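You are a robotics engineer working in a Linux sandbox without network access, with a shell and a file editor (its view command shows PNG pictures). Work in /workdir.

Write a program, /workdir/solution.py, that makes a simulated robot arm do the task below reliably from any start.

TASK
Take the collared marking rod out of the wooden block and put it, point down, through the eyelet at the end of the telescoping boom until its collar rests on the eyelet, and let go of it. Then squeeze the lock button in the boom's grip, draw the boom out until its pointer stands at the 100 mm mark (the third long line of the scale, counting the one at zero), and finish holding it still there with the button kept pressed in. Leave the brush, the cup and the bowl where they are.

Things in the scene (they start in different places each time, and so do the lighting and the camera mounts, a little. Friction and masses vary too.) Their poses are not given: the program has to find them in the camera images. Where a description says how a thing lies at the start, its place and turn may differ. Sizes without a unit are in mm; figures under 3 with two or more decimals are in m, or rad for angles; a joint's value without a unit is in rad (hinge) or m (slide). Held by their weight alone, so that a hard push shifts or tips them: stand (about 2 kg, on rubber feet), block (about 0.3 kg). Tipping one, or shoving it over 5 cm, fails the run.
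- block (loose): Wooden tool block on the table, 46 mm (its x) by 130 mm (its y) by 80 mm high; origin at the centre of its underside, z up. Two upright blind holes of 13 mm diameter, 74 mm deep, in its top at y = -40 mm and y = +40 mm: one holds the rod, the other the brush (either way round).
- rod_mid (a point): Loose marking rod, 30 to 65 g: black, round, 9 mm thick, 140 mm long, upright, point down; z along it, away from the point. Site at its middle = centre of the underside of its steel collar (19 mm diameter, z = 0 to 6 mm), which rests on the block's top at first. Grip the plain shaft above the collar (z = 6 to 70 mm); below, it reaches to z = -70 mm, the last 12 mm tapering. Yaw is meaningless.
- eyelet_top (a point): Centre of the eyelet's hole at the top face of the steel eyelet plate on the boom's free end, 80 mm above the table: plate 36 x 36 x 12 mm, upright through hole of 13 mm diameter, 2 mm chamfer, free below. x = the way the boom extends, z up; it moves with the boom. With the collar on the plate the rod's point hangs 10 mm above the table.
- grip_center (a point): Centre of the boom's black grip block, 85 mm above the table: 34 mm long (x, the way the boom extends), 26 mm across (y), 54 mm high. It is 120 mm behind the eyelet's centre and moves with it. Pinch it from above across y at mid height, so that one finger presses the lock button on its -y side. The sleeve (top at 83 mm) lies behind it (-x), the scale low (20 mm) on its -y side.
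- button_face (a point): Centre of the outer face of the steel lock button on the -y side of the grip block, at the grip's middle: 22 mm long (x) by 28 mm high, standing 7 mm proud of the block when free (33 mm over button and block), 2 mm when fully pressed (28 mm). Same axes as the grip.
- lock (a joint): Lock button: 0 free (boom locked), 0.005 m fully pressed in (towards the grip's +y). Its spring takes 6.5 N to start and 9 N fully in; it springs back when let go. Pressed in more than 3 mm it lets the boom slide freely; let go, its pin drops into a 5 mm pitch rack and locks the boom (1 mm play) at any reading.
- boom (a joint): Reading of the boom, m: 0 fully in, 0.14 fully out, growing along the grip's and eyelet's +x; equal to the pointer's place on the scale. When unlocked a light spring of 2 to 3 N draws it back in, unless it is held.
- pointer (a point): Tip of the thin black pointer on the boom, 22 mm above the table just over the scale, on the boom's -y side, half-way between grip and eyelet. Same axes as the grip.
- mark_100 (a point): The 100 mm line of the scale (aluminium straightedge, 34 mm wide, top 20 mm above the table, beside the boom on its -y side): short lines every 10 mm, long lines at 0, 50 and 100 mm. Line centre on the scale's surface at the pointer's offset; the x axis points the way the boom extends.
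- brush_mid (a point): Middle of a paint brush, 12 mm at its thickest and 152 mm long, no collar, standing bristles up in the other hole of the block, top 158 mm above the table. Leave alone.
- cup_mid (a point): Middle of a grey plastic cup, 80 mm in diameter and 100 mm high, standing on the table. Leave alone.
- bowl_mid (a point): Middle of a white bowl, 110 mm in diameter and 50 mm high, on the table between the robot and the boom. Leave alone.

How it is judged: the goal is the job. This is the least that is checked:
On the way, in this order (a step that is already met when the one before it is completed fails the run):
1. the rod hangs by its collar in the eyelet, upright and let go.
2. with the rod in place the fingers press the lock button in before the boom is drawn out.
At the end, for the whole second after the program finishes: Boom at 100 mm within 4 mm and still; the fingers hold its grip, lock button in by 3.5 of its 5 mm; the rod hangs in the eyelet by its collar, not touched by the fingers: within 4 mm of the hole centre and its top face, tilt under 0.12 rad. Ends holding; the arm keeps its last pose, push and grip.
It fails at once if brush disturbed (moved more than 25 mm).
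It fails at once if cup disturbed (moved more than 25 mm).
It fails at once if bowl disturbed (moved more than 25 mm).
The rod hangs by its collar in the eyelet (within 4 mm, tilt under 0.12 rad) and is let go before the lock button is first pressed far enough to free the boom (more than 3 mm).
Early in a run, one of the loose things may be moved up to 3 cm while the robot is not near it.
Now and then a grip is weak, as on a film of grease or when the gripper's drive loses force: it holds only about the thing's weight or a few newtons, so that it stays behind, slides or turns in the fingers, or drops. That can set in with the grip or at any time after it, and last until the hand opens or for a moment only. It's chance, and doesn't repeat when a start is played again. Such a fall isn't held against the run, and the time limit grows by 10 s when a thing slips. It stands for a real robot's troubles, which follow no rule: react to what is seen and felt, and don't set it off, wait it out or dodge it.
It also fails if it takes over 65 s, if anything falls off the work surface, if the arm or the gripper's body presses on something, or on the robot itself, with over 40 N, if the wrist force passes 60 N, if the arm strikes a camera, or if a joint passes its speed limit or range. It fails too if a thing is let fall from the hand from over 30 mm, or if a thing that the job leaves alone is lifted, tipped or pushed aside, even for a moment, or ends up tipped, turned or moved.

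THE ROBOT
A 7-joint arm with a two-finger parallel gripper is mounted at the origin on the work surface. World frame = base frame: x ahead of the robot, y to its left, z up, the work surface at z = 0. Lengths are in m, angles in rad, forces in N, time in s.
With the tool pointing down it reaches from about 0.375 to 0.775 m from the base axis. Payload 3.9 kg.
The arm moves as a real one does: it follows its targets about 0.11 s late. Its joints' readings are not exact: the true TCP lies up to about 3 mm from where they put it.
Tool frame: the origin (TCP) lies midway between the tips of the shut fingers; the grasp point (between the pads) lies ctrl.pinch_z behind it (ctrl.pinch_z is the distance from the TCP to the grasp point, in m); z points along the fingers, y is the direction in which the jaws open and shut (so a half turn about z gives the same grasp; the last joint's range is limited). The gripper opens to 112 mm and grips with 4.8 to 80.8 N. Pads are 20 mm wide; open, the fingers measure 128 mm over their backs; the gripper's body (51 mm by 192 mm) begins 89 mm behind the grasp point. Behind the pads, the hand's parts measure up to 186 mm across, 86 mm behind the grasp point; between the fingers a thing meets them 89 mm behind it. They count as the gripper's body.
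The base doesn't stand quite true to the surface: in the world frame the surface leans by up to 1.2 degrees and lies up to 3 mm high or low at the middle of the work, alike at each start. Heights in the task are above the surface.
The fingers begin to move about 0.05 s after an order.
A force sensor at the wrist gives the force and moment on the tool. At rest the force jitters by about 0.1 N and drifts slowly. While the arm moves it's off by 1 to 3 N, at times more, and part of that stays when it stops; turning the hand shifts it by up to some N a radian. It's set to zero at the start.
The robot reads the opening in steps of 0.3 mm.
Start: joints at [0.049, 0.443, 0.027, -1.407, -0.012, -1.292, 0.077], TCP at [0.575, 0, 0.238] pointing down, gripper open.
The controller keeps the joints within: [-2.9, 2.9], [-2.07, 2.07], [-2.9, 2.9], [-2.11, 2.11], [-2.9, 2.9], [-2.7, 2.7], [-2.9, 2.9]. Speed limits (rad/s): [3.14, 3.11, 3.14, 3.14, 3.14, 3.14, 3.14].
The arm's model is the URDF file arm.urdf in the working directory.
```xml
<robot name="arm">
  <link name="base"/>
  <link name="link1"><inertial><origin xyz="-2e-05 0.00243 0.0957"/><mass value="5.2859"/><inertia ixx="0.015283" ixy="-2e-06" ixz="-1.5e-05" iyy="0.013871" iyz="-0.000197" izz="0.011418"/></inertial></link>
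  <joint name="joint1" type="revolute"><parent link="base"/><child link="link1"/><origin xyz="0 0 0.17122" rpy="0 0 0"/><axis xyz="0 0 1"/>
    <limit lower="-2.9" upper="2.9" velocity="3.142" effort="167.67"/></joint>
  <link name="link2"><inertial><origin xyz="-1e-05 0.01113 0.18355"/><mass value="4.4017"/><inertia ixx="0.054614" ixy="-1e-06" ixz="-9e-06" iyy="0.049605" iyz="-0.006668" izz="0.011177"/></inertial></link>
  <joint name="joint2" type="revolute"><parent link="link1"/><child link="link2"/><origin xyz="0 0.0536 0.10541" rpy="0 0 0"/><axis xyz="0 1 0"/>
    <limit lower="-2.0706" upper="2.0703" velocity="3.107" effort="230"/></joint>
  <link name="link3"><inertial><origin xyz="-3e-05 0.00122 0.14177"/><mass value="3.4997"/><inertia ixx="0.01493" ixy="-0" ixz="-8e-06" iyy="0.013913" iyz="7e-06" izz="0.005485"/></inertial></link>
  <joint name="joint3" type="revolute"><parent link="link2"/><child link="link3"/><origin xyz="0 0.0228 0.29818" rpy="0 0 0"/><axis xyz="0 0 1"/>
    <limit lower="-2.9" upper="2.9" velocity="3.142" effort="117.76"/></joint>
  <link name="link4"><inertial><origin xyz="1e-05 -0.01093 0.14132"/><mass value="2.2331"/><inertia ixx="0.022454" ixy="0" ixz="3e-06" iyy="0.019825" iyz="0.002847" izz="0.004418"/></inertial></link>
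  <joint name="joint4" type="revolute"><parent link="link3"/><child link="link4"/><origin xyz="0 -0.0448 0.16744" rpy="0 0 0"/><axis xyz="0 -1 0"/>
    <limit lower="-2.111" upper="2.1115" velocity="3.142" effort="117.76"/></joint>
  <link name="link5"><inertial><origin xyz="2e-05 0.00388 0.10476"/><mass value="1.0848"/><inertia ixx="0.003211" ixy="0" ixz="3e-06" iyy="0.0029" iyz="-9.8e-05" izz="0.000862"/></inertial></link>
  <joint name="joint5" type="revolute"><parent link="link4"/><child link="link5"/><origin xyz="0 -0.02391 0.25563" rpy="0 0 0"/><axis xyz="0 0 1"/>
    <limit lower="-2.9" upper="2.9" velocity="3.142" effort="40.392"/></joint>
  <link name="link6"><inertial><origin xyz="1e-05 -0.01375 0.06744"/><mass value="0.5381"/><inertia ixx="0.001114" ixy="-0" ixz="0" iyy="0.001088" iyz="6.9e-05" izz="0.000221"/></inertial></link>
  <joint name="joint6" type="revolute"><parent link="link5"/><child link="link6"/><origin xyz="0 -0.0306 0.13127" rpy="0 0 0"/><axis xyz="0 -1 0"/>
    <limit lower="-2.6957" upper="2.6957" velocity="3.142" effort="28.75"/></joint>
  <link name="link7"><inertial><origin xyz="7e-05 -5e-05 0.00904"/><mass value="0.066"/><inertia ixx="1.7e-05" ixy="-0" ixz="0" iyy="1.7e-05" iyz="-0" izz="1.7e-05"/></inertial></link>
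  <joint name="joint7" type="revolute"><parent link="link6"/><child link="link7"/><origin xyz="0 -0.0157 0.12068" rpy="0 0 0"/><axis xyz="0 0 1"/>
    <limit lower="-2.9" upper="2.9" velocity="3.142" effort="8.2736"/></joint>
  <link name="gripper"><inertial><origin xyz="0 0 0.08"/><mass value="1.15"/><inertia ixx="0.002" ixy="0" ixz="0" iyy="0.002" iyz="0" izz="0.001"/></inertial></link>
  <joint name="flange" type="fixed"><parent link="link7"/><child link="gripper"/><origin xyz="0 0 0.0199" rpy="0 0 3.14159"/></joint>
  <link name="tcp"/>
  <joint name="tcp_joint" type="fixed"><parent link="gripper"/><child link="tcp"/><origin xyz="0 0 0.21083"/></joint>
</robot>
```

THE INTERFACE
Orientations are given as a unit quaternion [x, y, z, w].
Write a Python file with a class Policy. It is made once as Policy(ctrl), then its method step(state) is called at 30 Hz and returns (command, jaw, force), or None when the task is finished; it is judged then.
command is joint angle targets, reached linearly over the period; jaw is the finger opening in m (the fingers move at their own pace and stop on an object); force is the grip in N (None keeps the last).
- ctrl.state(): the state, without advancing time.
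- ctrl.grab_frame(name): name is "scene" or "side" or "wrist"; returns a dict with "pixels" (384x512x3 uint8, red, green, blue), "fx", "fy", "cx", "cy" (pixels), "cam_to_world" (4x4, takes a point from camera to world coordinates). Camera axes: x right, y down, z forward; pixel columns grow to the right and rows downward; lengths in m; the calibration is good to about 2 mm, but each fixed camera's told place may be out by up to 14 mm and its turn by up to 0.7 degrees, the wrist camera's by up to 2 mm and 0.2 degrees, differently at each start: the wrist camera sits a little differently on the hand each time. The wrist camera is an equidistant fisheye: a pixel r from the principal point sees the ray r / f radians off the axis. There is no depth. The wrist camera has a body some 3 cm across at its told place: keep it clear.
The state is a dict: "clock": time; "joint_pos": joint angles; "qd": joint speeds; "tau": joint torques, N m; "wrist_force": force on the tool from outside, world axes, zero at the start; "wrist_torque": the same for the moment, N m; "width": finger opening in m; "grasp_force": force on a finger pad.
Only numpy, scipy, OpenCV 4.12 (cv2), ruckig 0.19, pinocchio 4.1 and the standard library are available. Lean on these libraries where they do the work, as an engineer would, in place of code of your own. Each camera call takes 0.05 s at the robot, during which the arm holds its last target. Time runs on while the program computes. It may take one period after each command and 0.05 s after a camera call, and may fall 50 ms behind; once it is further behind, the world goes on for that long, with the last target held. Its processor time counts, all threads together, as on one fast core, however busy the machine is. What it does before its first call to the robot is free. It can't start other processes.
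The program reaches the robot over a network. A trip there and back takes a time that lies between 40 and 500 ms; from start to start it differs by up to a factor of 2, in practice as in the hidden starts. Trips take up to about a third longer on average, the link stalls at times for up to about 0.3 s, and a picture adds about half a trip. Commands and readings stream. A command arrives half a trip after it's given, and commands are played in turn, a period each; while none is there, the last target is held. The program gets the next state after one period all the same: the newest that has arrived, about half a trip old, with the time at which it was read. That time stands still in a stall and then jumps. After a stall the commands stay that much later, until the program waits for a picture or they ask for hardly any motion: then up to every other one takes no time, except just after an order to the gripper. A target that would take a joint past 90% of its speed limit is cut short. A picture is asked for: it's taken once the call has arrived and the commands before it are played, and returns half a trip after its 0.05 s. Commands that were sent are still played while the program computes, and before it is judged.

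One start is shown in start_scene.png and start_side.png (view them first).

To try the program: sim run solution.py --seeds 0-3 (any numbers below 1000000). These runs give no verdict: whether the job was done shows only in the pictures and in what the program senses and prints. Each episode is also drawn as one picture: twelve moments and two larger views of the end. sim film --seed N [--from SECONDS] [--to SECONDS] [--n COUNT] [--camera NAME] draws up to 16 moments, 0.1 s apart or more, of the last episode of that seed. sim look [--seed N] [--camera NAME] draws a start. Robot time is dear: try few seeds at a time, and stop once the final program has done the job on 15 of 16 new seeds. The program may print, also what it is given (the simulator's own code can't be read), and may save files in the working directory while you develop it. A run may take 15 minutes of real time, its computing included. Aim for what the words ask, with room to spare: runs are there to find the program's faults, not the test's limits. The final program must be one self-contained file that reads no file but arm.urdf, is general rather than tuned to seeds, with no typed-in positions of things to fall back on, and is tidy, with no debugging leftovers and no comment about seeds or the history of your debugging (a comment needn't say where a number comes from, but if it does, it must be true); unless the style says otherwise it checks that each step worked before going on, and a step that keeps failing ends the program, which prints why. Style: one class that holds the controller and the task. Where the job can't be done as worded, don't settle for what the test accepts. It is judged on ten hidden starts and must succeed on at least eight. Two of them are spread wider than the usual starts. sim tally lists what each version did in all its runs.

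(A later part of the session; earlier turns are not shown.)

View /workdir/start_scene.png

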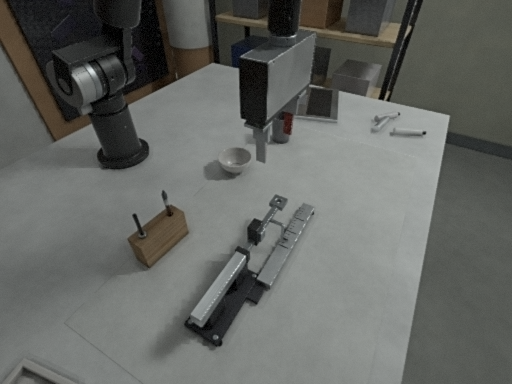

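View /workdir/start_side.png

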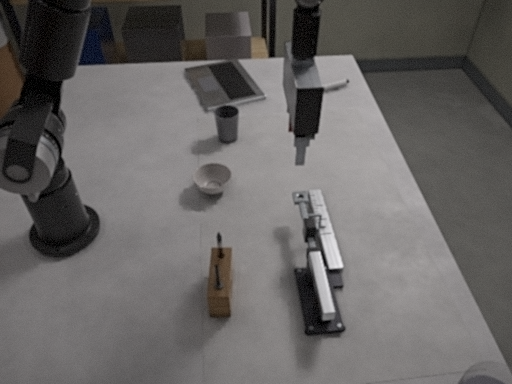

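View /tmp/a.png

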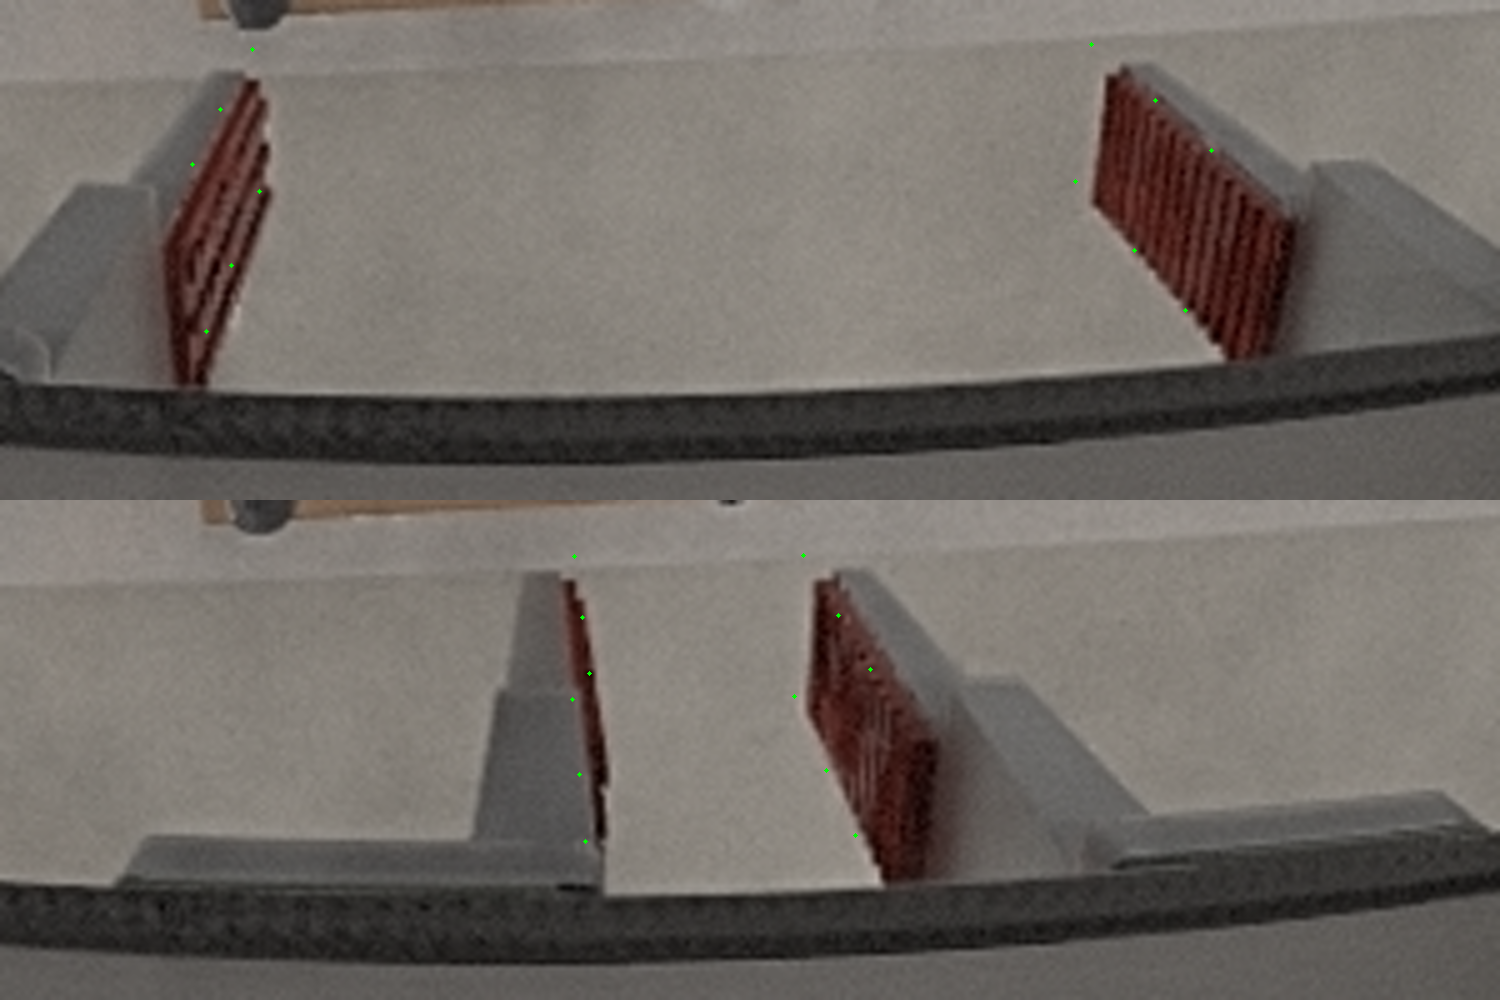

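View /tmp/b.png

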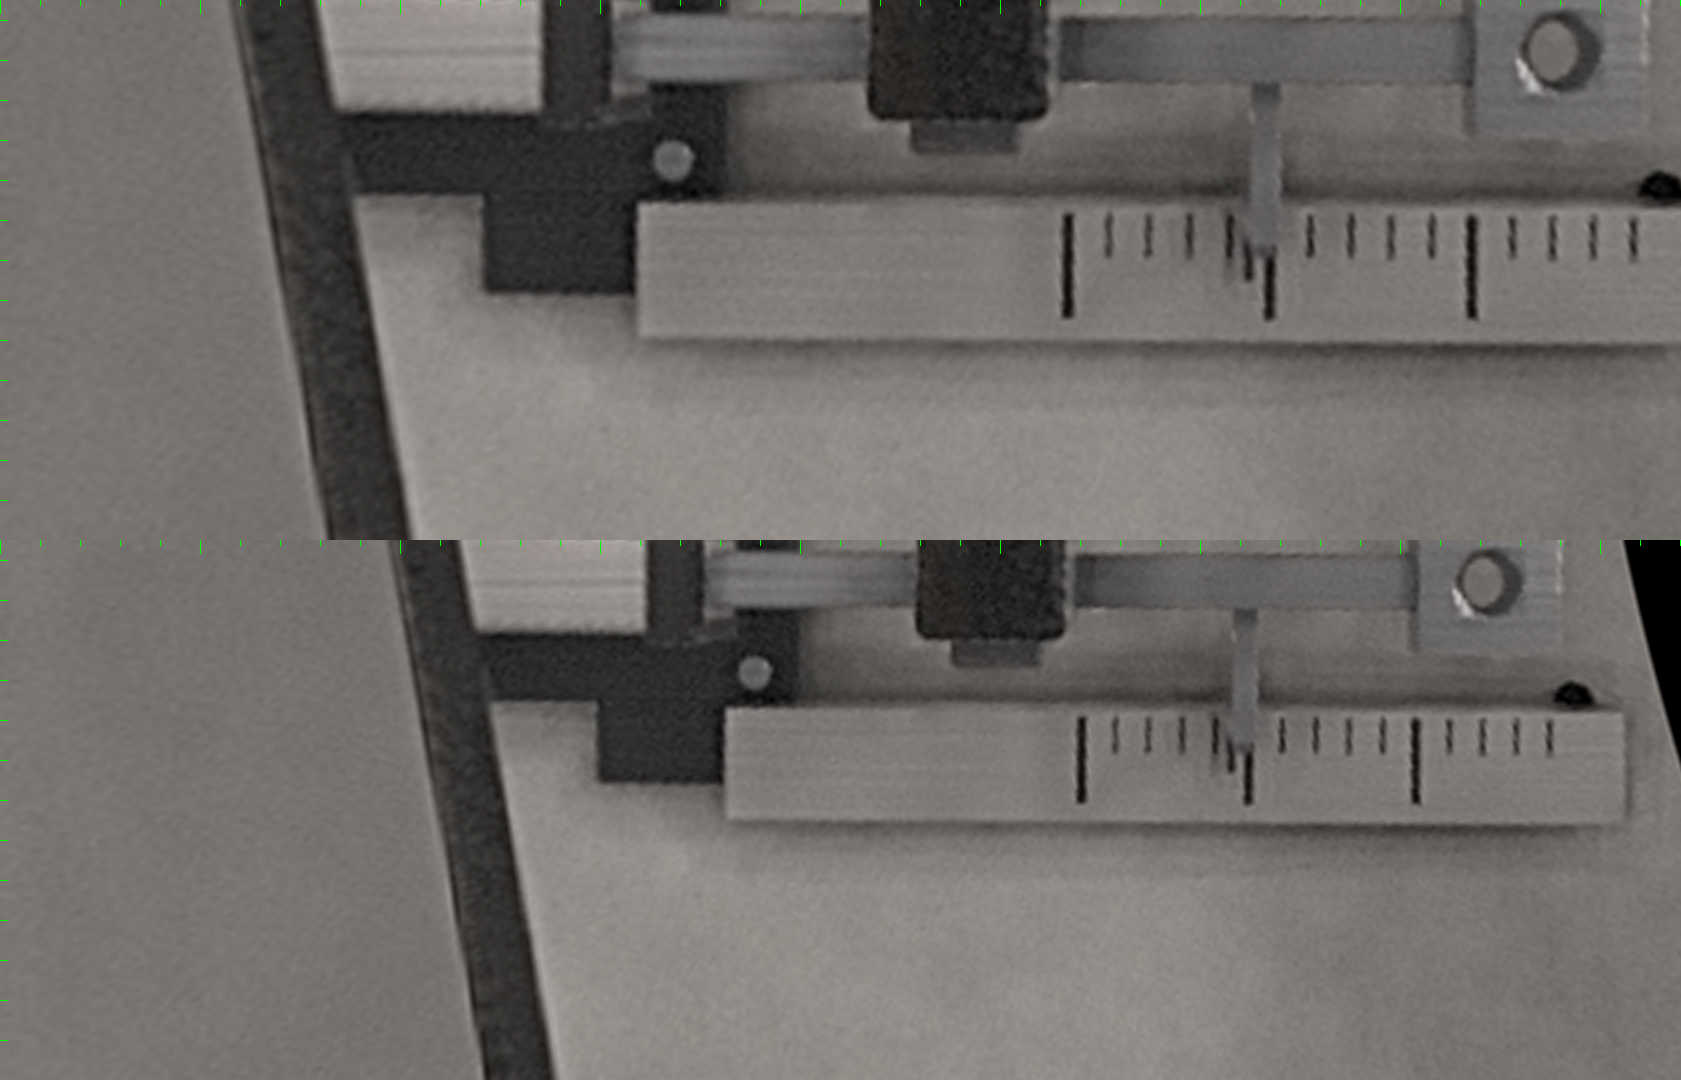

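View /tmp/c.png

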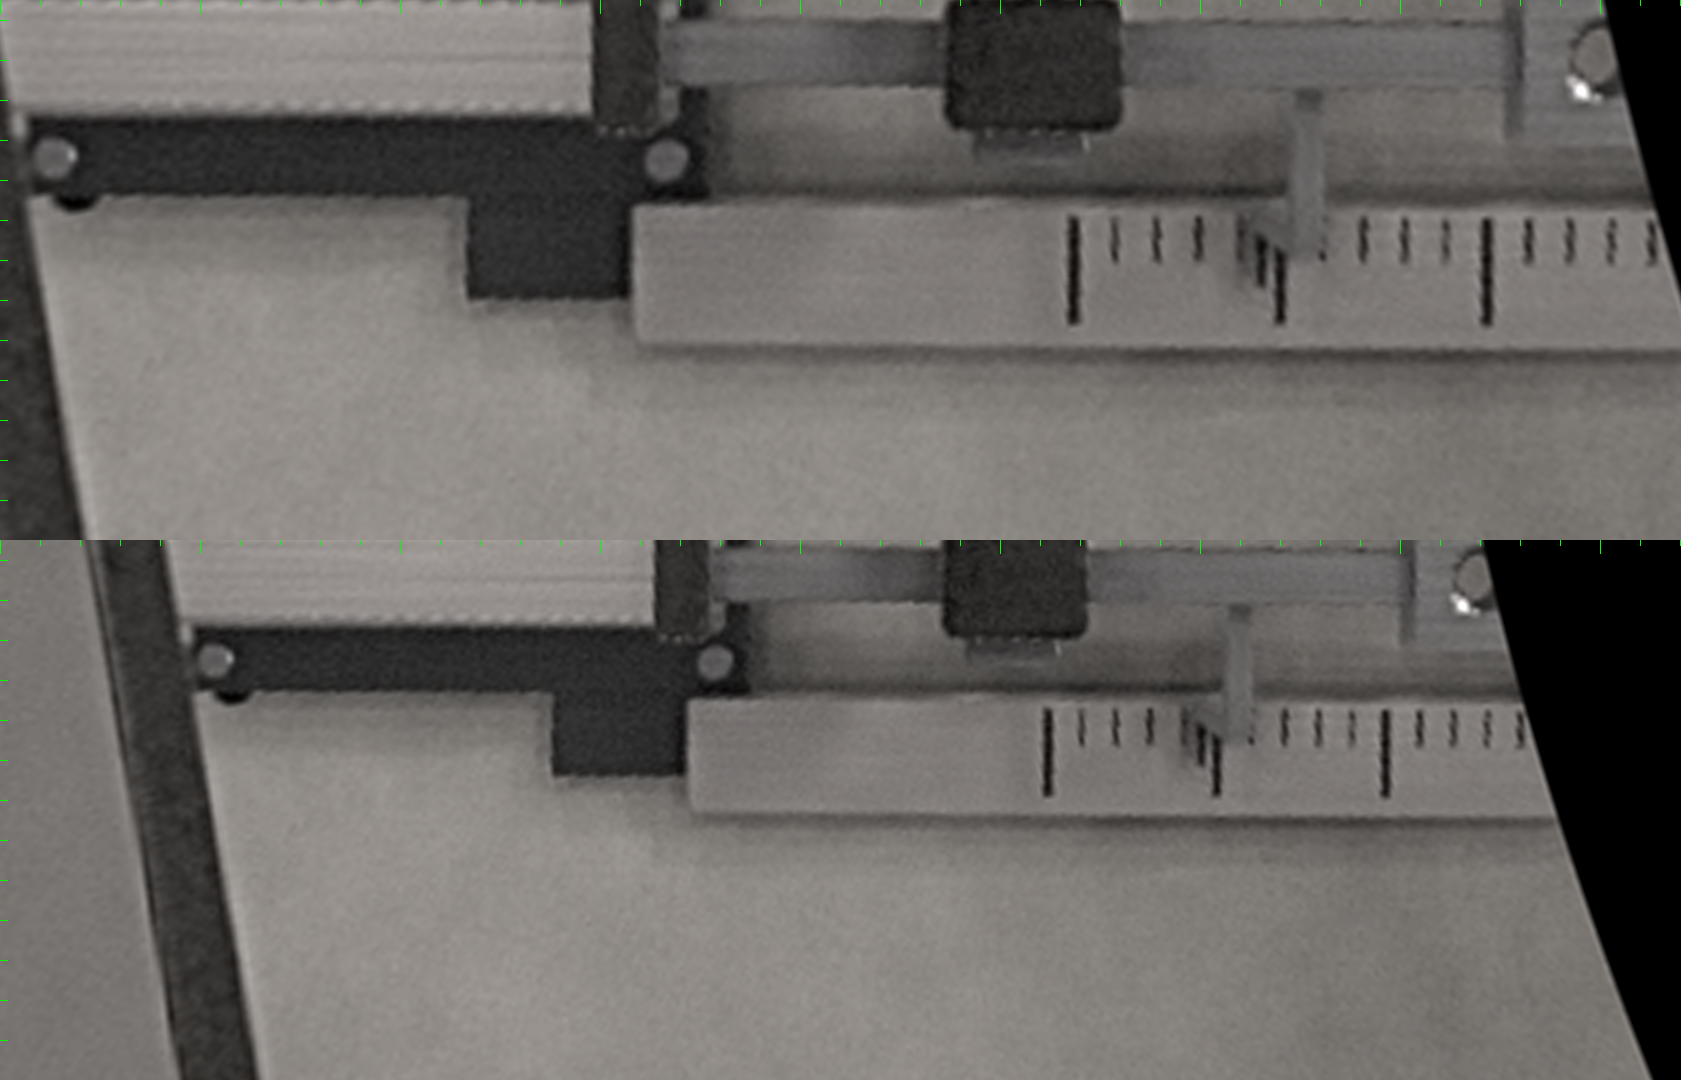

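```bash
cd /workdir; cat > dev/head.py <<'EOF'
"""Hang the marking rod in the boom's eyelet, then draw the boom out to the 100 mm mark.

Things are found coarsely by colour or pattern and then located by fitting the edges of
a model to a wrist picture. The task is a generator that yields once per control period.

A pose is the vector (x, y, z, lean about x, lean about y, yaw, slide); the slide is the
boom's reading. The stand's frame has its origin on the table, under the boom's axis and
level with the scale's zero line; x is the way the boom extends.
"""
import cv2
import numpy as np
import pinocchio as pin
from ruckig import InputParameter, Ruckig, Trajectory
from scipy.optimize import least_squares

MM = 1e-3
DT = 1 / 30
X, Y, Z = np.eye(3)
TOOL_DOWN = np.diag([1.0, -1.0, -1.0])
REACH = (0.25, 0.85)            # things are looked for this far from the base axis

# Boxes, as (lower corner, upper corner). The boom's parts are given at reading zero.
BLOCK = MM * np.array([[-23, -65, 0], [23, 65, 80]])
SCALE = MM * np.array([[-107, -75, 14], [162, -41, 20]])
BASE = MM * np.array([[-258, -40, 4], [-88, 40, 14]])
SLEEVE = MM * np.array([[-275, -15, 55], [-88, 15, 83]])
GRIP = MM * np.array([[-77, -13, 58], [-43, 13, 112]])
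BUTTON = MM * np.array([[-71, -20, 71], [-49, -13, 99]])
BAR = MM * np.array([[-90, -7, 64], [42, 7, 78]])
PLATE = MM * np.array([[42, -18, 68], [78, 18, 80]])
POINTER_ARM = MM * np.array([[-3, -52, 24], [3, -7, 74]])
HAND = MM * np.array([[-27, -97, -200], [27, 97, -97]])        # tool frame

HOLES = MM * np.array([[0, -40, 80], [0, 40, 80]])             # block frame
EYELET = MM * np.array([60, 0, 80])
GRIP_CENTRE = GRIP.mean(0)
LINE_START, SHORT_END, LONG_END, POINTER_END = MM * np.array([-44, -55, -70, -60])
ROD_HALF, ROD_RADIUS, ROD_TAPER = 70 * MM, 4.5 * MM, 12 * MM
COLLAR_HEIGHT, COLLAR_RADIUS = 6 * MM, 9.5 * MM
PAD_HALF, PAD_LENGTH = 9.7 * MM, 50 * MM

# What an edge sample looks like, going from the inside of its outline to the outside.
EITHER, RISING, FALLING, DARK_LINE = range(4)


class Failure(Exception):
    """A step of the task cannot be done."""


# ---------------------------------------------------------------------- geometry

def unit(v):
    return v / np.linalg.norm(v, axis=-1, keepdims=True)


def turn(yaw):
    return pin.exp3(yaw * Z)


def rotation(pose):
    return pin.exp3(np.array([pose[3], pose[4], 0.0])) @ turn(pose[5])


def place(pose, points, sliding=False):
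    """World position of points of a thing; sliding ones move with the boom."""
    return (points + np.multiply.outer(sliding * pose[6], X)) @ rotation(pose).T + pose[:3]


def local(pose, points, sliding=False):
    return (points - pose[:3]) @ rotation(pose) - sliding * pose[6] * X


def pose_of(position, rot):
    axis = np.cross(Z, rot[:, 2])
    lean = axis / max(np.linalg.norm(axis), 1e-12) * np.arccos(np.clip(rot[2, 2], -1, 1))
    rest = pin.exp3(-lean) @ rot
    return np.r_[position, lean[:2], np.arctan2(rest[1, 0], rest[0, 0]), 0.0]


def behind(box, eye, points):
    """Which points the box hides from the eye."""
    t = (box[:, None] - eye) / (points - eye + 1e-12)
    enter, leave = t.min(0).max(1), t.max(0).min(1)
    return (enter < leave) & (enter < 0.99) & (leave > 0)


def finger_boxes(width):
    """Both fingers in the tool frame."""
    right = np.array([[-11 * MM, width / 2, -0.1], [11 * MM, width / 2 + 10 * MM, 0]])
    return [right, np.sort(right * [1, -1, 1], axis=0)]


# ---------------------------------------------------------------------- pictures

def project(view, points):
    cam = (points - view["eye"]) @ view["rot"]
    if view["fisheye"]:
        radius = np.hypot(cam[..., 0], cam[..., 1]) + 1e-12
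        gain = np.arctan2(radius, cam[..., 2]) / radius
    else:
        gain = 1 / np.maximum(cam[..., 2], 1e-3)
    return cam[..., :2] * gain[..., None] * view["focal"] + view["centre"]


def sample(image, pixels, outside=np.nan):
    return cv2.remap(image, pixels.astype(np.float32), None, cv2.INTER_LINEAR,
                     borderMode=cv2.BORDER_CONSTANT, borderValue=outside)


def brightness(view):
    return np.log(view["rgb"].mean(2) + 12)


def warmth(view):
    """About 0 on grey things, 0.5 and more on the wood, whatever the light."""
    rgb = view["rgb"] + 12
    ratio = np.log(rgb[..., 0] / rgb[..., 2])
    return ratio - np.median(ratio[::4, ::4])


def redness(view):
    rgb = view["rgb"] + 12
    return np.log(rgb[..., 0] * rgb[..., 2] / rgb[..., 1] ** 2)


def hidden_by_hand(view, points):
    tool = view["tool"]
    eye, points = tool.actInv(view["eye"]), (points - tool.translation) @ tool.rotation
    return np.any([behind(box, eye, points) for box in (HAND, *finger_boxes(view["width"]))], 0)


def plane_grid(centre, half, step):
    """World points of a level square; rows run along y and columns along x."""
    ticks = np.arange(-half, half + step / 2, step)
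    return np.dstack(np.meshgrid(ticks, ticks) + (np.zeros((len(ticks),) * 2),)) + centre


# ---------------------------------------------------------------------- edge models
# A model is a table with one row per edge sample:
# position (3), direction along the edge (3), outward direction (3), look, sliding, part.

def edge(start, end, outward, look, step=3 * MM):
    start, end = np.asarray(start, float), np.asarray(end, float)
    count = max(int(np.linalg.norm(end - start) / step), 1)
    points = start + np.outer((np.arange(count) + 0.5) / count, end - start)
    return np.c_[points, np.tile(np.r_[unit(end - start), outward, look, 0, 0], (count, 1))]


def circle(centre, radius, look, count=24):
    angle = np.linspace(0, 2 * np.pi, count, endpoint=False)
    out = np.c_[np.cos(angle), np.sin(angle), np.zeros(count)]
    return np.c_[centre + radius * out, np.cross(Z, out), out, np.tile([look, 0, 0], (count, 1))]


def outline(box, eye, look, step=3 * MM, margin=3 * MM):
    """The edges of a box that make up its silhouette, short of their corners."""
    rows = []
    for along in range(3):
        a, b = (along + 1) % 3, (along + 2) % 3
        for i, j in np.ndindex(2, 2):
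            seen_a = (eye[a] - box[i, a]) * (2 * i - 1) > 0
            seen_b = (eye[b] - box[j, b]) * (2 * j - 1) > 0
            if seen_a != seen_b:
                ends, outward = box + margin * np.array([[1], [-1]]), np.zeros(3)
                ends[:, a], ends[:, b] = box[i, a], box[j, b]
                outward[[a, b]] = 2 * i - 1, 2 * j - 1
                if ends[1, along] > ends[0, along]:
                    rows.append(edge(*ends, outward, look, step))
    return np.vstack(rows)


def part(number, rows, sliding=False):
    rows = np.vstack(rows)
    rows[:, 10:] = sliding, number
    return rows


def scale_lines():
    """(x, y at which it ends) of each line of the scale."""
    return [(10 * MM * i, SHORT_END if i % 5 else LONG_END) for i in range(15)]


LINES, FRAME, GRIP_EDGES, BOOM_EDGES, POINTER = range(5)


def stand_model(pose, eye):
    fixed, moving, top = local(pose, eye), local(pose, eye, True), SCALE[1, 2]
    lines = [edge([x, LINE_START - MM, top], [x, end + MM, top], X, DARK_LINE)
             for x, end in scale_lines() if abs(x - pose[6]) > 4 * MM]
    ends = [edge([x - MM / 2, y, top], [x + MM / 2, y, top], out, RISING)
            for x, end in scale_lines() if end == LONG_END and abs(x - pose[6]) > 4 * MM
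            for y, out in ((LINE_START, Y), (end, -Y))]
    (x0, y0, _), (x1, y1, _) = SCALE
    rim = [edge([x0, y, top], [x1, y, top], out, EITHER, 8 * MM) for y, out in ((y0, -Y), (y1, Y))]
    rim += [edge([x, y0, top], [x, y1, top], out, EITHER, 5 * MM) for x, out in ((x0, -X), (x1, X))]
    (x0, y0, _), (x1, y1, z) = PLATE
    corners = np.array([[x0, y0, z], [x1, y0, z], [x1, y1, z], [x0, y1, z]])
    plate = [edge(a, b, np.cross(unit(b - a), Z), EITHER) for a, b in zip(corners, np.roll(corners, -1, 0))]
    bar = [edge([GRIP[1, 0], y, BAR[1, 2]], [x0, y, BAR[1, 2]], np.sign(y) * Y, EITHER, 6 * MM)
           for y in BAR[:, 1]]
    pointer = edge([0, POINTER_ARM[0, 1] - MM, 22 * MM], [0, POINTER_END + MM, 22 * MM], X, DARK_LINE, MM)
    rows = np.vstack([part(LINES, lines), part(FRAME, rim + ends),
                      part(GRIP_EDGES, [outline(GRIP, moving, RISING, 2 * MM)], True),
                      part(BOOM_EDGES, plate + bar + [circle(EYELET, 8.5 * MM, EITHER)], True),
                      part(POINTER, [pointer], True)])
    points = rows[:, :3] + np.outer((rows[:, 10] - 1) * pose[6], X)
    hidden = behind(SLEEVE, fixed, points + pose[6] * X)
    for number, box in ((GRIP_EDGES, GRIP), (None, BUTTON), (BOOM_EDGES, BAR), (BOOM_EDGES, PLATE),
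                        (None, POINTER_ARM)):
        hidden |= behind(box, moving, points) & (rows[:, 11] != number)
    return rows[~hidden]


def block_model(pose, eye):
    return outline(BLOCK, local(pose, eye), FALLING, 4 * MM)


def collar_model(pose, eye):
    """The collar's rim on the side that faces the camera, where the shaft can't hide it."""
    towards = unit(local(pose, eye)[:2])
    rows = circle(COLLAR_HEIGHT / 2 * Z, COLLAR_RADIUS, RISING, 36)
    facing = rows[:, 6:8] @ towards
    rows[:, 2] = np.where(facing > 0, 0, COLLAR_HEIGHT)
    return rows[facing > -0.5]


def pad_model(width):
    """The edges of the pads that the wrist camera sees against the background."""
    rows = []
    for y in (-width / 2, width / 2):
        rows.append(edge([-0.8 * PAD_HALF, y, 0], [0.8 * PAD_HALF, y, 0], Z, FALLING, MM))
        rows.append(edge([-PAD_HALF, y, -3 * MM], [-PAD_HALF, y, -0.6 * PAD_LENGTH], -X, FALLING, 2 * MM))
    return np.vstack(rows)


def match_edges(view, image, rows, pose, reach):
    """Look across each sample for its edge. Returns the pixels found, their normals, and
    which samples showed an edge."""
    rot, points = rotation(pose), place(pose, rows[:, :3], rows[:, 10])
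    pixels = project(view, points)
    along = unit(project(view, points + 1e-4 * rows[:, 3:6] @ rot.T) - pixels)
    normal = along[:, ::-1] * [1, -1]
    outward = project(view, points + 1e-4 * rows[:, 6:9] @ rot.T) - pixels
    normal *= np.where(np.sum(normal * outward, 1) < 0, -1, 1)[:, None]
    steps = np.arange(-reach - 2, reach + 2.1, 0.5)
    across = pixels[:, None] + steps[:, None] * normal[:, None]
    profile = np.mean([sample(image, across + k * along[:, None]) for k in (-1, 0, 1)], 0)
    slope = profile[:, 5:-1] + profile[:, 4:-2] - profile[:, 2:-4] - profile[:, 1:-5]
    dip = np.minimum(profile[:, 6:], profile[:, :-6]) + (profile[:, 6:] + profile[:, :-6]) / 2 \
        - profile[:, 2:-4] - profile[:, 4:-2]
    response = np.choose(rows[:, 9:10].astype(int), [np.abs(slope), slope, -slope, dip]) / 2
    response = np.nan_to_num(response)
    left, mid, right = response[:, :-2], response[:, 1:-1], response[:, 2:]
    steps = steps[4:-4]
    peaks = mid * (mid > left) * (mid >= right) * np.exp(-0.7 * (steps / reach) ** 2)
    best = np.arange(len(rows)), peaks.argmax(1)
    shift = 0.25 * (right - left)[best] / np.maximum((2 * mid - left - right)[best], 1e-6)
    found = (mid[best] > 0.04) & (peaks[best] > 0)
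    return pixels + normal * (steps[best[1]] + shift)[:, None], normal, found


def fit(view, image, model, prior, spread, reaches=(5, 3, 2, 2), hand=True):
    """Refine a pose until the model's edges lie on the picture's. Returns the pose and,
    for each part of the model, the share of its samples in view that lie on an edge."""
    pose = np.array(prior, float)
    for reach in reaches:
        rows = model(pose, view["eye"])
        points = place(pose, rows[:, :3], rows[:, 10])
        shown = np.isfinite(sample(image, project(view, points)[None])[0])
        rows = rows[shown & ~hidden_by_hand(view, points) if hand else shown]
        if len(rows) < 8:
            return pose, np.zeros(5)
        pixels, normal, found = match_edges(view, image, rows, pose, reach)

        def miss(pose):
            seen = project(view, place(pose, rows[:, :3], rows[:, 10]))
            return np.sum((seen - pixels) * normal, 1)

        def residual(change):
            error = miss(prior + change * spread)[found] / (0.2 * reach)
            return np.r_[np.sign(error) * np.sqrt(np.log1p(error ** 2)), change]

        start = (pose - prior) / np.maximum(spread, 1e-9)
        pose = prior + spread * least_squares(residual, start, method="lm", ftol=1e-3, x_scale=1.0).x
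    good = found & (np.abs(miss(pose)) < 1.0)
    parts = rows[:, 11].astype(int)
    return pose, np.bincount(parts, good, 5) / np.maximum(np.bincount(parts, minlength=5), 4)


# ---------------------------------------------------------------------- coarse searches

def search_scale(view, centre, half, yaws):
    """The stand's pose, less the boom's reading, from the pattern of the scale's lines."""
    step, middle = 1.5 * MM, np.array([70 * MM, SCALE[:, 1].mean(), SCALE[1, 2]])
    grid = plane_grid(np.r_[centre[:2], centre[2] + middle[2]], half, step)
    lines = cv2.morphologyEx(brightness(view), cv2.MORPH_BLACKHAT, np.ones((5, 5), np.uint8))
    lines = cv2.GaussianBlur(np.minimum(lines, 0.5), (0, 0), 0.6)
    flat = cv2.GaussianBlur(sample(lines, project(view, grid), 0), (0, 0), 0.7)
    radius, best = 56, (-np.inf, None)
    for yaw in yaws:
        pattern = np.zeros((2 * radius + 1,) * 2, np.uint8)
        for x, end in scale_lines():
            ends = (np.array([[x, LINE_START, 0], [x, end, 0]]) - middle) @ turn(yaw).T
            a, b = np.round(16 * (ends[:, :2] / step + radius)).astype(int)
            cv2.line(pattern, a, b, 255 if end == LONG_END else 170, 1, cv2.LINE_AA, 4)
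        pattern = pattern.astype(np.float32)
        pattern = cv2.GaussianBlur(pattern, (0, 0), 0.7) - cv2.GaussianBlur(pattern, (0, 0), 3)
        _, score, _, (col, row) = cv2.minMaxLoc(cv2.matchTemplate(flat, pattern, cv2.TM_CCORR))
        score /= np.linalg.norm(pattern)
        if score > best[0]:
            best = score, np.r_[grid[row + radius, col + radius] - turn(yaw) @ middle, 0, 0, yaw, 0]
    return best[1]


def search_grip(view, pose):
    """The boom's reading at which the grip's top is darkest against the bar ahead of it."""
    readings = np.arange(-4, 145) * MM
    xs, ys = np.meshgrid(np.linspace(*GRIP[:, 0], 12)[1:-1], np.linspace(*GRIP[:, 1], 8)[1:-1])
    top = np.c_[xs.ravel(), ys.ravel(), np.full(xs.size, GRIP[1, 2])]
    ahead = top[xs.ravel() > GRIP_CENTRE[0]] + [GRIP[1, 0] - GRIP_CENTRE[0] + 2 * MM, 0, 0]
    image = brightness(view)
    dark, light = (np.mean(sample(image, project(view, place(pose, points + readings[:, None, None] * X))), 1)
                   for points in (top, ahead))
    return readings[np.argmax(np.nan_to_num(light - 2 * dark, nan=-np.inf))]


def wood_patches(view, height):
    """Wood-coloured patches in reach, seen on a level plane: (centre, sides, yaw of the short side)."""
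    step = 2.5 * MM
    grid = plane_grid(height * Z, REACH[1], step)
    grid = grid[:, grid[0, :, 0] > 0]
    distance = np.hypot(grid[..., 0], grid[..., 1])
    wood = sample(cv2.GaussianBlur(warmth(view), (0, 0), 1), project(view, grid), 0) > 0.25
    wood &= sample(cv2.GaussianBlur(redness(view), (0, 0), 1), project(view, grid), 0) < 0.25
    wood &= (distance > REACH[0]) & (distance < REACH[1])
    wood = cv2.morphologyEx(wood.astype(np.uint8), cv2.MORPH_OPEN, np.ones((3, 3), np.uint8))
    wood = cv2.morphologyEx(wood, cv2.MORPH_CLOSE, np.ones((7, 7), np.uint8))
    patches = []
    for contour in cv2.findContours(wood, cv2.RETR_EXTERNAL, cv2.CHAIN_APPROX_SIMPLE)[0]:
        (col, row), sides, angle = cv2.minAreaRect(contour)
        if cv2.contourArea(contour) * step ** 2 > 0.5 * np.prod(np.ptp(BLOCK, axis=0)[:2]):
            yaw = np.radians(angle + 90 * (sides[0] > sides[1]))
            patches.append((grid[0, 0] + step * np.array([col, row, 0]), step * np.sort(sides), yaw))
    return patches
EOF
cat > dev/t1.py <<'EOF'
import sys,time; sys.path.insert(0,'/workdir/dev')
from head import *
import pickle,glob
np.set_printoptions(precision=4, suppress=True, linewidth=160)
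def mk(f,off=np.zeros(3)):
    T=np.array(f['cam_to_world']); tool=pin.SE3(f['T'])
    if f['name']=='wrist':
        M=np.eye(4); M[:3,:3]=[[0.0008,-0.9721,-0.2345],[1,0.0006,0.0009],[-0.0008,-0.2345,0.9721]]; M[:3,3]=[0.0713,-0.0232,-0.1905]
        tool=pin.SE3(T@np.linalg.inv(M))
    return dict(rgb=f['pixels'].astype('f4'),eye=T[:3,3]+tool.rotation@off,rot=T[:3,:3],fisheye=f['name']=='wrist',focal=np.array([f['fx'],f['fy']]),centre=np.array([f['cx'],f['cy']]),tool=tool,width=f['st']['width'])
def draw(v,items,K=3,crop=None):
    im=cv2.resize(v['rgb'][...,::-1].astype('u1'),None,fx=K,fy=K,interpolation=cv2.INTER_CUBIC); al=[]
    for model,pose in items:
        r=model(pose,v['eye']); P=place(pose,r[:,:3],r[:,10]); h=hidden_by_hand(v,P)
        for u,hh in zip(project(v,P),h):
            q=((u+.5)*K-.5).round().astype(int); al.append(q); cv2.circle(im,tuple(q),1,(255,0,255) if hh else (0,255,0),-1)
    if crop:
        c=(np.min(al,0)+np.max(al,0))/2; im=cv2.getRectSubPix(im,crop,tuple(map(float,c.round())))
    return im
if __name__=='__main__':
    F,L=pickle.load(open(glob.glob('/workdir/data/survey*')[0],'rb'))
    for i in (2,3,4,5,6,7,8):
        v=mk(F[i]); p0=pose_of(v['tool'].translation,v['tool'].rotation@TOOL_DOWN)
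        def pm(p,e):
            r=pad_model(v['width']); r[:,:9]*=np.tile([1,-1,-1],3); return r
        p,q=fit(v,redness(v),pm,p0,np.array([3e-3,3e-3,1e-3,0,0,0,0]),(7,4,2),hand=False)
        off=-v['tool'].rotation.T@(p-p0)[:3]; print('pad',off*1e3,q)
        if i==7: OFF=off; cv2.imwrite('/tmp/c.png',draw(v,[(pm,p)],5,(1400,500)))
    ims=[]
    for i in (2,3,4,5):
        v=mk(F[i],OFF); t=time.process_time()
        p=search_scale(v,np.r_[v['eye'][:2],0],0.36,np.arange(-np.pi,np.pi,.05)); t1=time.process_time(); p[6]=search_grip(v,p); print(p)
        p,q=fit(v,brightness(v),stand_model,p,np.array([.01,.01,.005,.015,.015,.05,.01]))
        print(p,q,place(p,EYELET,True),t1-t,time.process_time()-t1); ims.append(draw(v,[(stand_model,p)],3,(900,900) if i>3 else (900,400)))
    cv2.imwrite('/tmp/a.png',np.vstack([np.hstack(ims[:2]),np.hstack(ims[2:])]))
    for i in (0,1): print(wood_patches(mk(F[i]),.05))
    ims=[]
    for i in (6,7):
        v=mk(F[i],OFF); W=wood_patches(v,.08); print(W); c,s,y=W[0]
        p,q=fit(v,warmth(v),block_model,np.r_[c[:2],0,0,0,y,0],np.array([.01,.01,.005,.01,.01,.1,0]),(8,4,2,2)); print(p,q)
        it=[(block_model,p)]
        for h in HOLES:
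            c,q=fit(v,warmth(v),collar_model,np.r_[place(p,h),p[3:]],np.array([.002,.002,0,0,0,0,0]),(3,2)); print(local(p,c[:3]),q); it.append((collar_model,c))
        ims.append(draw(v,it,5,(750,750)))
    cv2.imwrite('/tmp/b.png',np.hstack(ims))
EOF
python dev/t1.py
```

```text
pad [ 0.4062 -0.6491  3.9101] [0.9464 0.     0.     0.     0.    ]
pad [ 0.292  -0.6211  4.0861] [0.9643 0.     0.     0.     0.    ]
pad [ 0.1942 -0.608   4.2835] [0.9643 0.     0.     0.     0.    ]
pad [ 0.2033 -0.6243  4.1867] [1. 0. 0. 0. 0.]
pad [ 0.1121 -0.631   4.1549] [0.9643 0.     0.     0.     0.    ]
pad [ 0.1479 -0.6107  4.2887] [1. 0. 0. 0. 0.]
pad [ 1.7804 -1.8243  2.3118] [0.6964 0.     0.     0.     0.    ]
[0.5749 0.0726 0.     0.     0.     1.3584 0.041 ]
[ 0.5765  0.071  -0.0004  0.0073  0.0093  1.3911  0.0448] [1.     1.     0.5875 0.8854 1.    ] [0.596  0.1735 0.0802] 0.6171080610000002 0.10404698699999981
[0.574  0.0735 0.     0.     0.     1.3584 0.041 ]
[ 0.5766  0.073  -0.0046  0.0266 -0.002   1.3932  0.0452] [1.     0.925  0.4179 0.8958 1.    ] [0.5951 0.1744 0.0782] 0.5688329580000002 0.09001139999999985
[0.5832 0.05   0.     0.     0.     1.4084 0.044 ]
[ 0.5837  0.0528 -0.008   0.0536  0.004   1.4042  0.049 ] [0.9796 0.7101 0.913  0.7619 0.75  ] [0.6021 0.1559 0.0776] 0.5699897079999996 0.09995184899999998
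[0.5815 0.0531 0.     0.     0.     1.3584 0.043 ]
[0.5819 0.0513 0.0018 0.0135 0.016  1.393  0.044 ] [1.     0.8537 0.4588 0.7959 0.    ] [0.6016 0.1526 0.0829] 0.564574973 0.12248892800000011
[(array([ 0.3844, -0.1093,  0.05  ]), array([0.0639, 0.1723]), np.float64(0.21481540050526712))]
[(array([ 0.4031, -0.1164,  0.05  ]), array([0.0403, 0.1932]), np.float64(0.04441521861968957))]
[(array([ 0.405 , -0.1144,  0.08  ]), array([0.0435, 0.1251]), np.float64(0.058755825102305065))]
[ 0.4047 -0.115  -0.0033  0.0012 -0.001   0.0587  0.    ] [0.9878 0.     0.     0.     0.    ]
[-0.0004 -0.0416  0.08  ] [0.7917 0.     0.     0.     0.    ]
[0.0006 0.0395 0.08  ] [0.4583 0.     0.     0.     0.    ]
[(array([ 0.404, -0.113,  0.08 ]), array([0.0447, 0.126 ]), np.float64(0.05258305878155693))]
[ 0.4027 -0.1131 -0.0076 -0.0008 -0.0215  0.0614  0.    ] [0.9661 0.     0.     0.     0.    ]
[-0.0011 -0.041   0.08  ] [0.875 0.    0.    0.    0.   ]
[-0.0017  0.0377  0.08  ] [0.2917 0.     0.     0.     0.    ]
```

View /tmp/a.png

View /tmp/b.png

View /tmp/c.png

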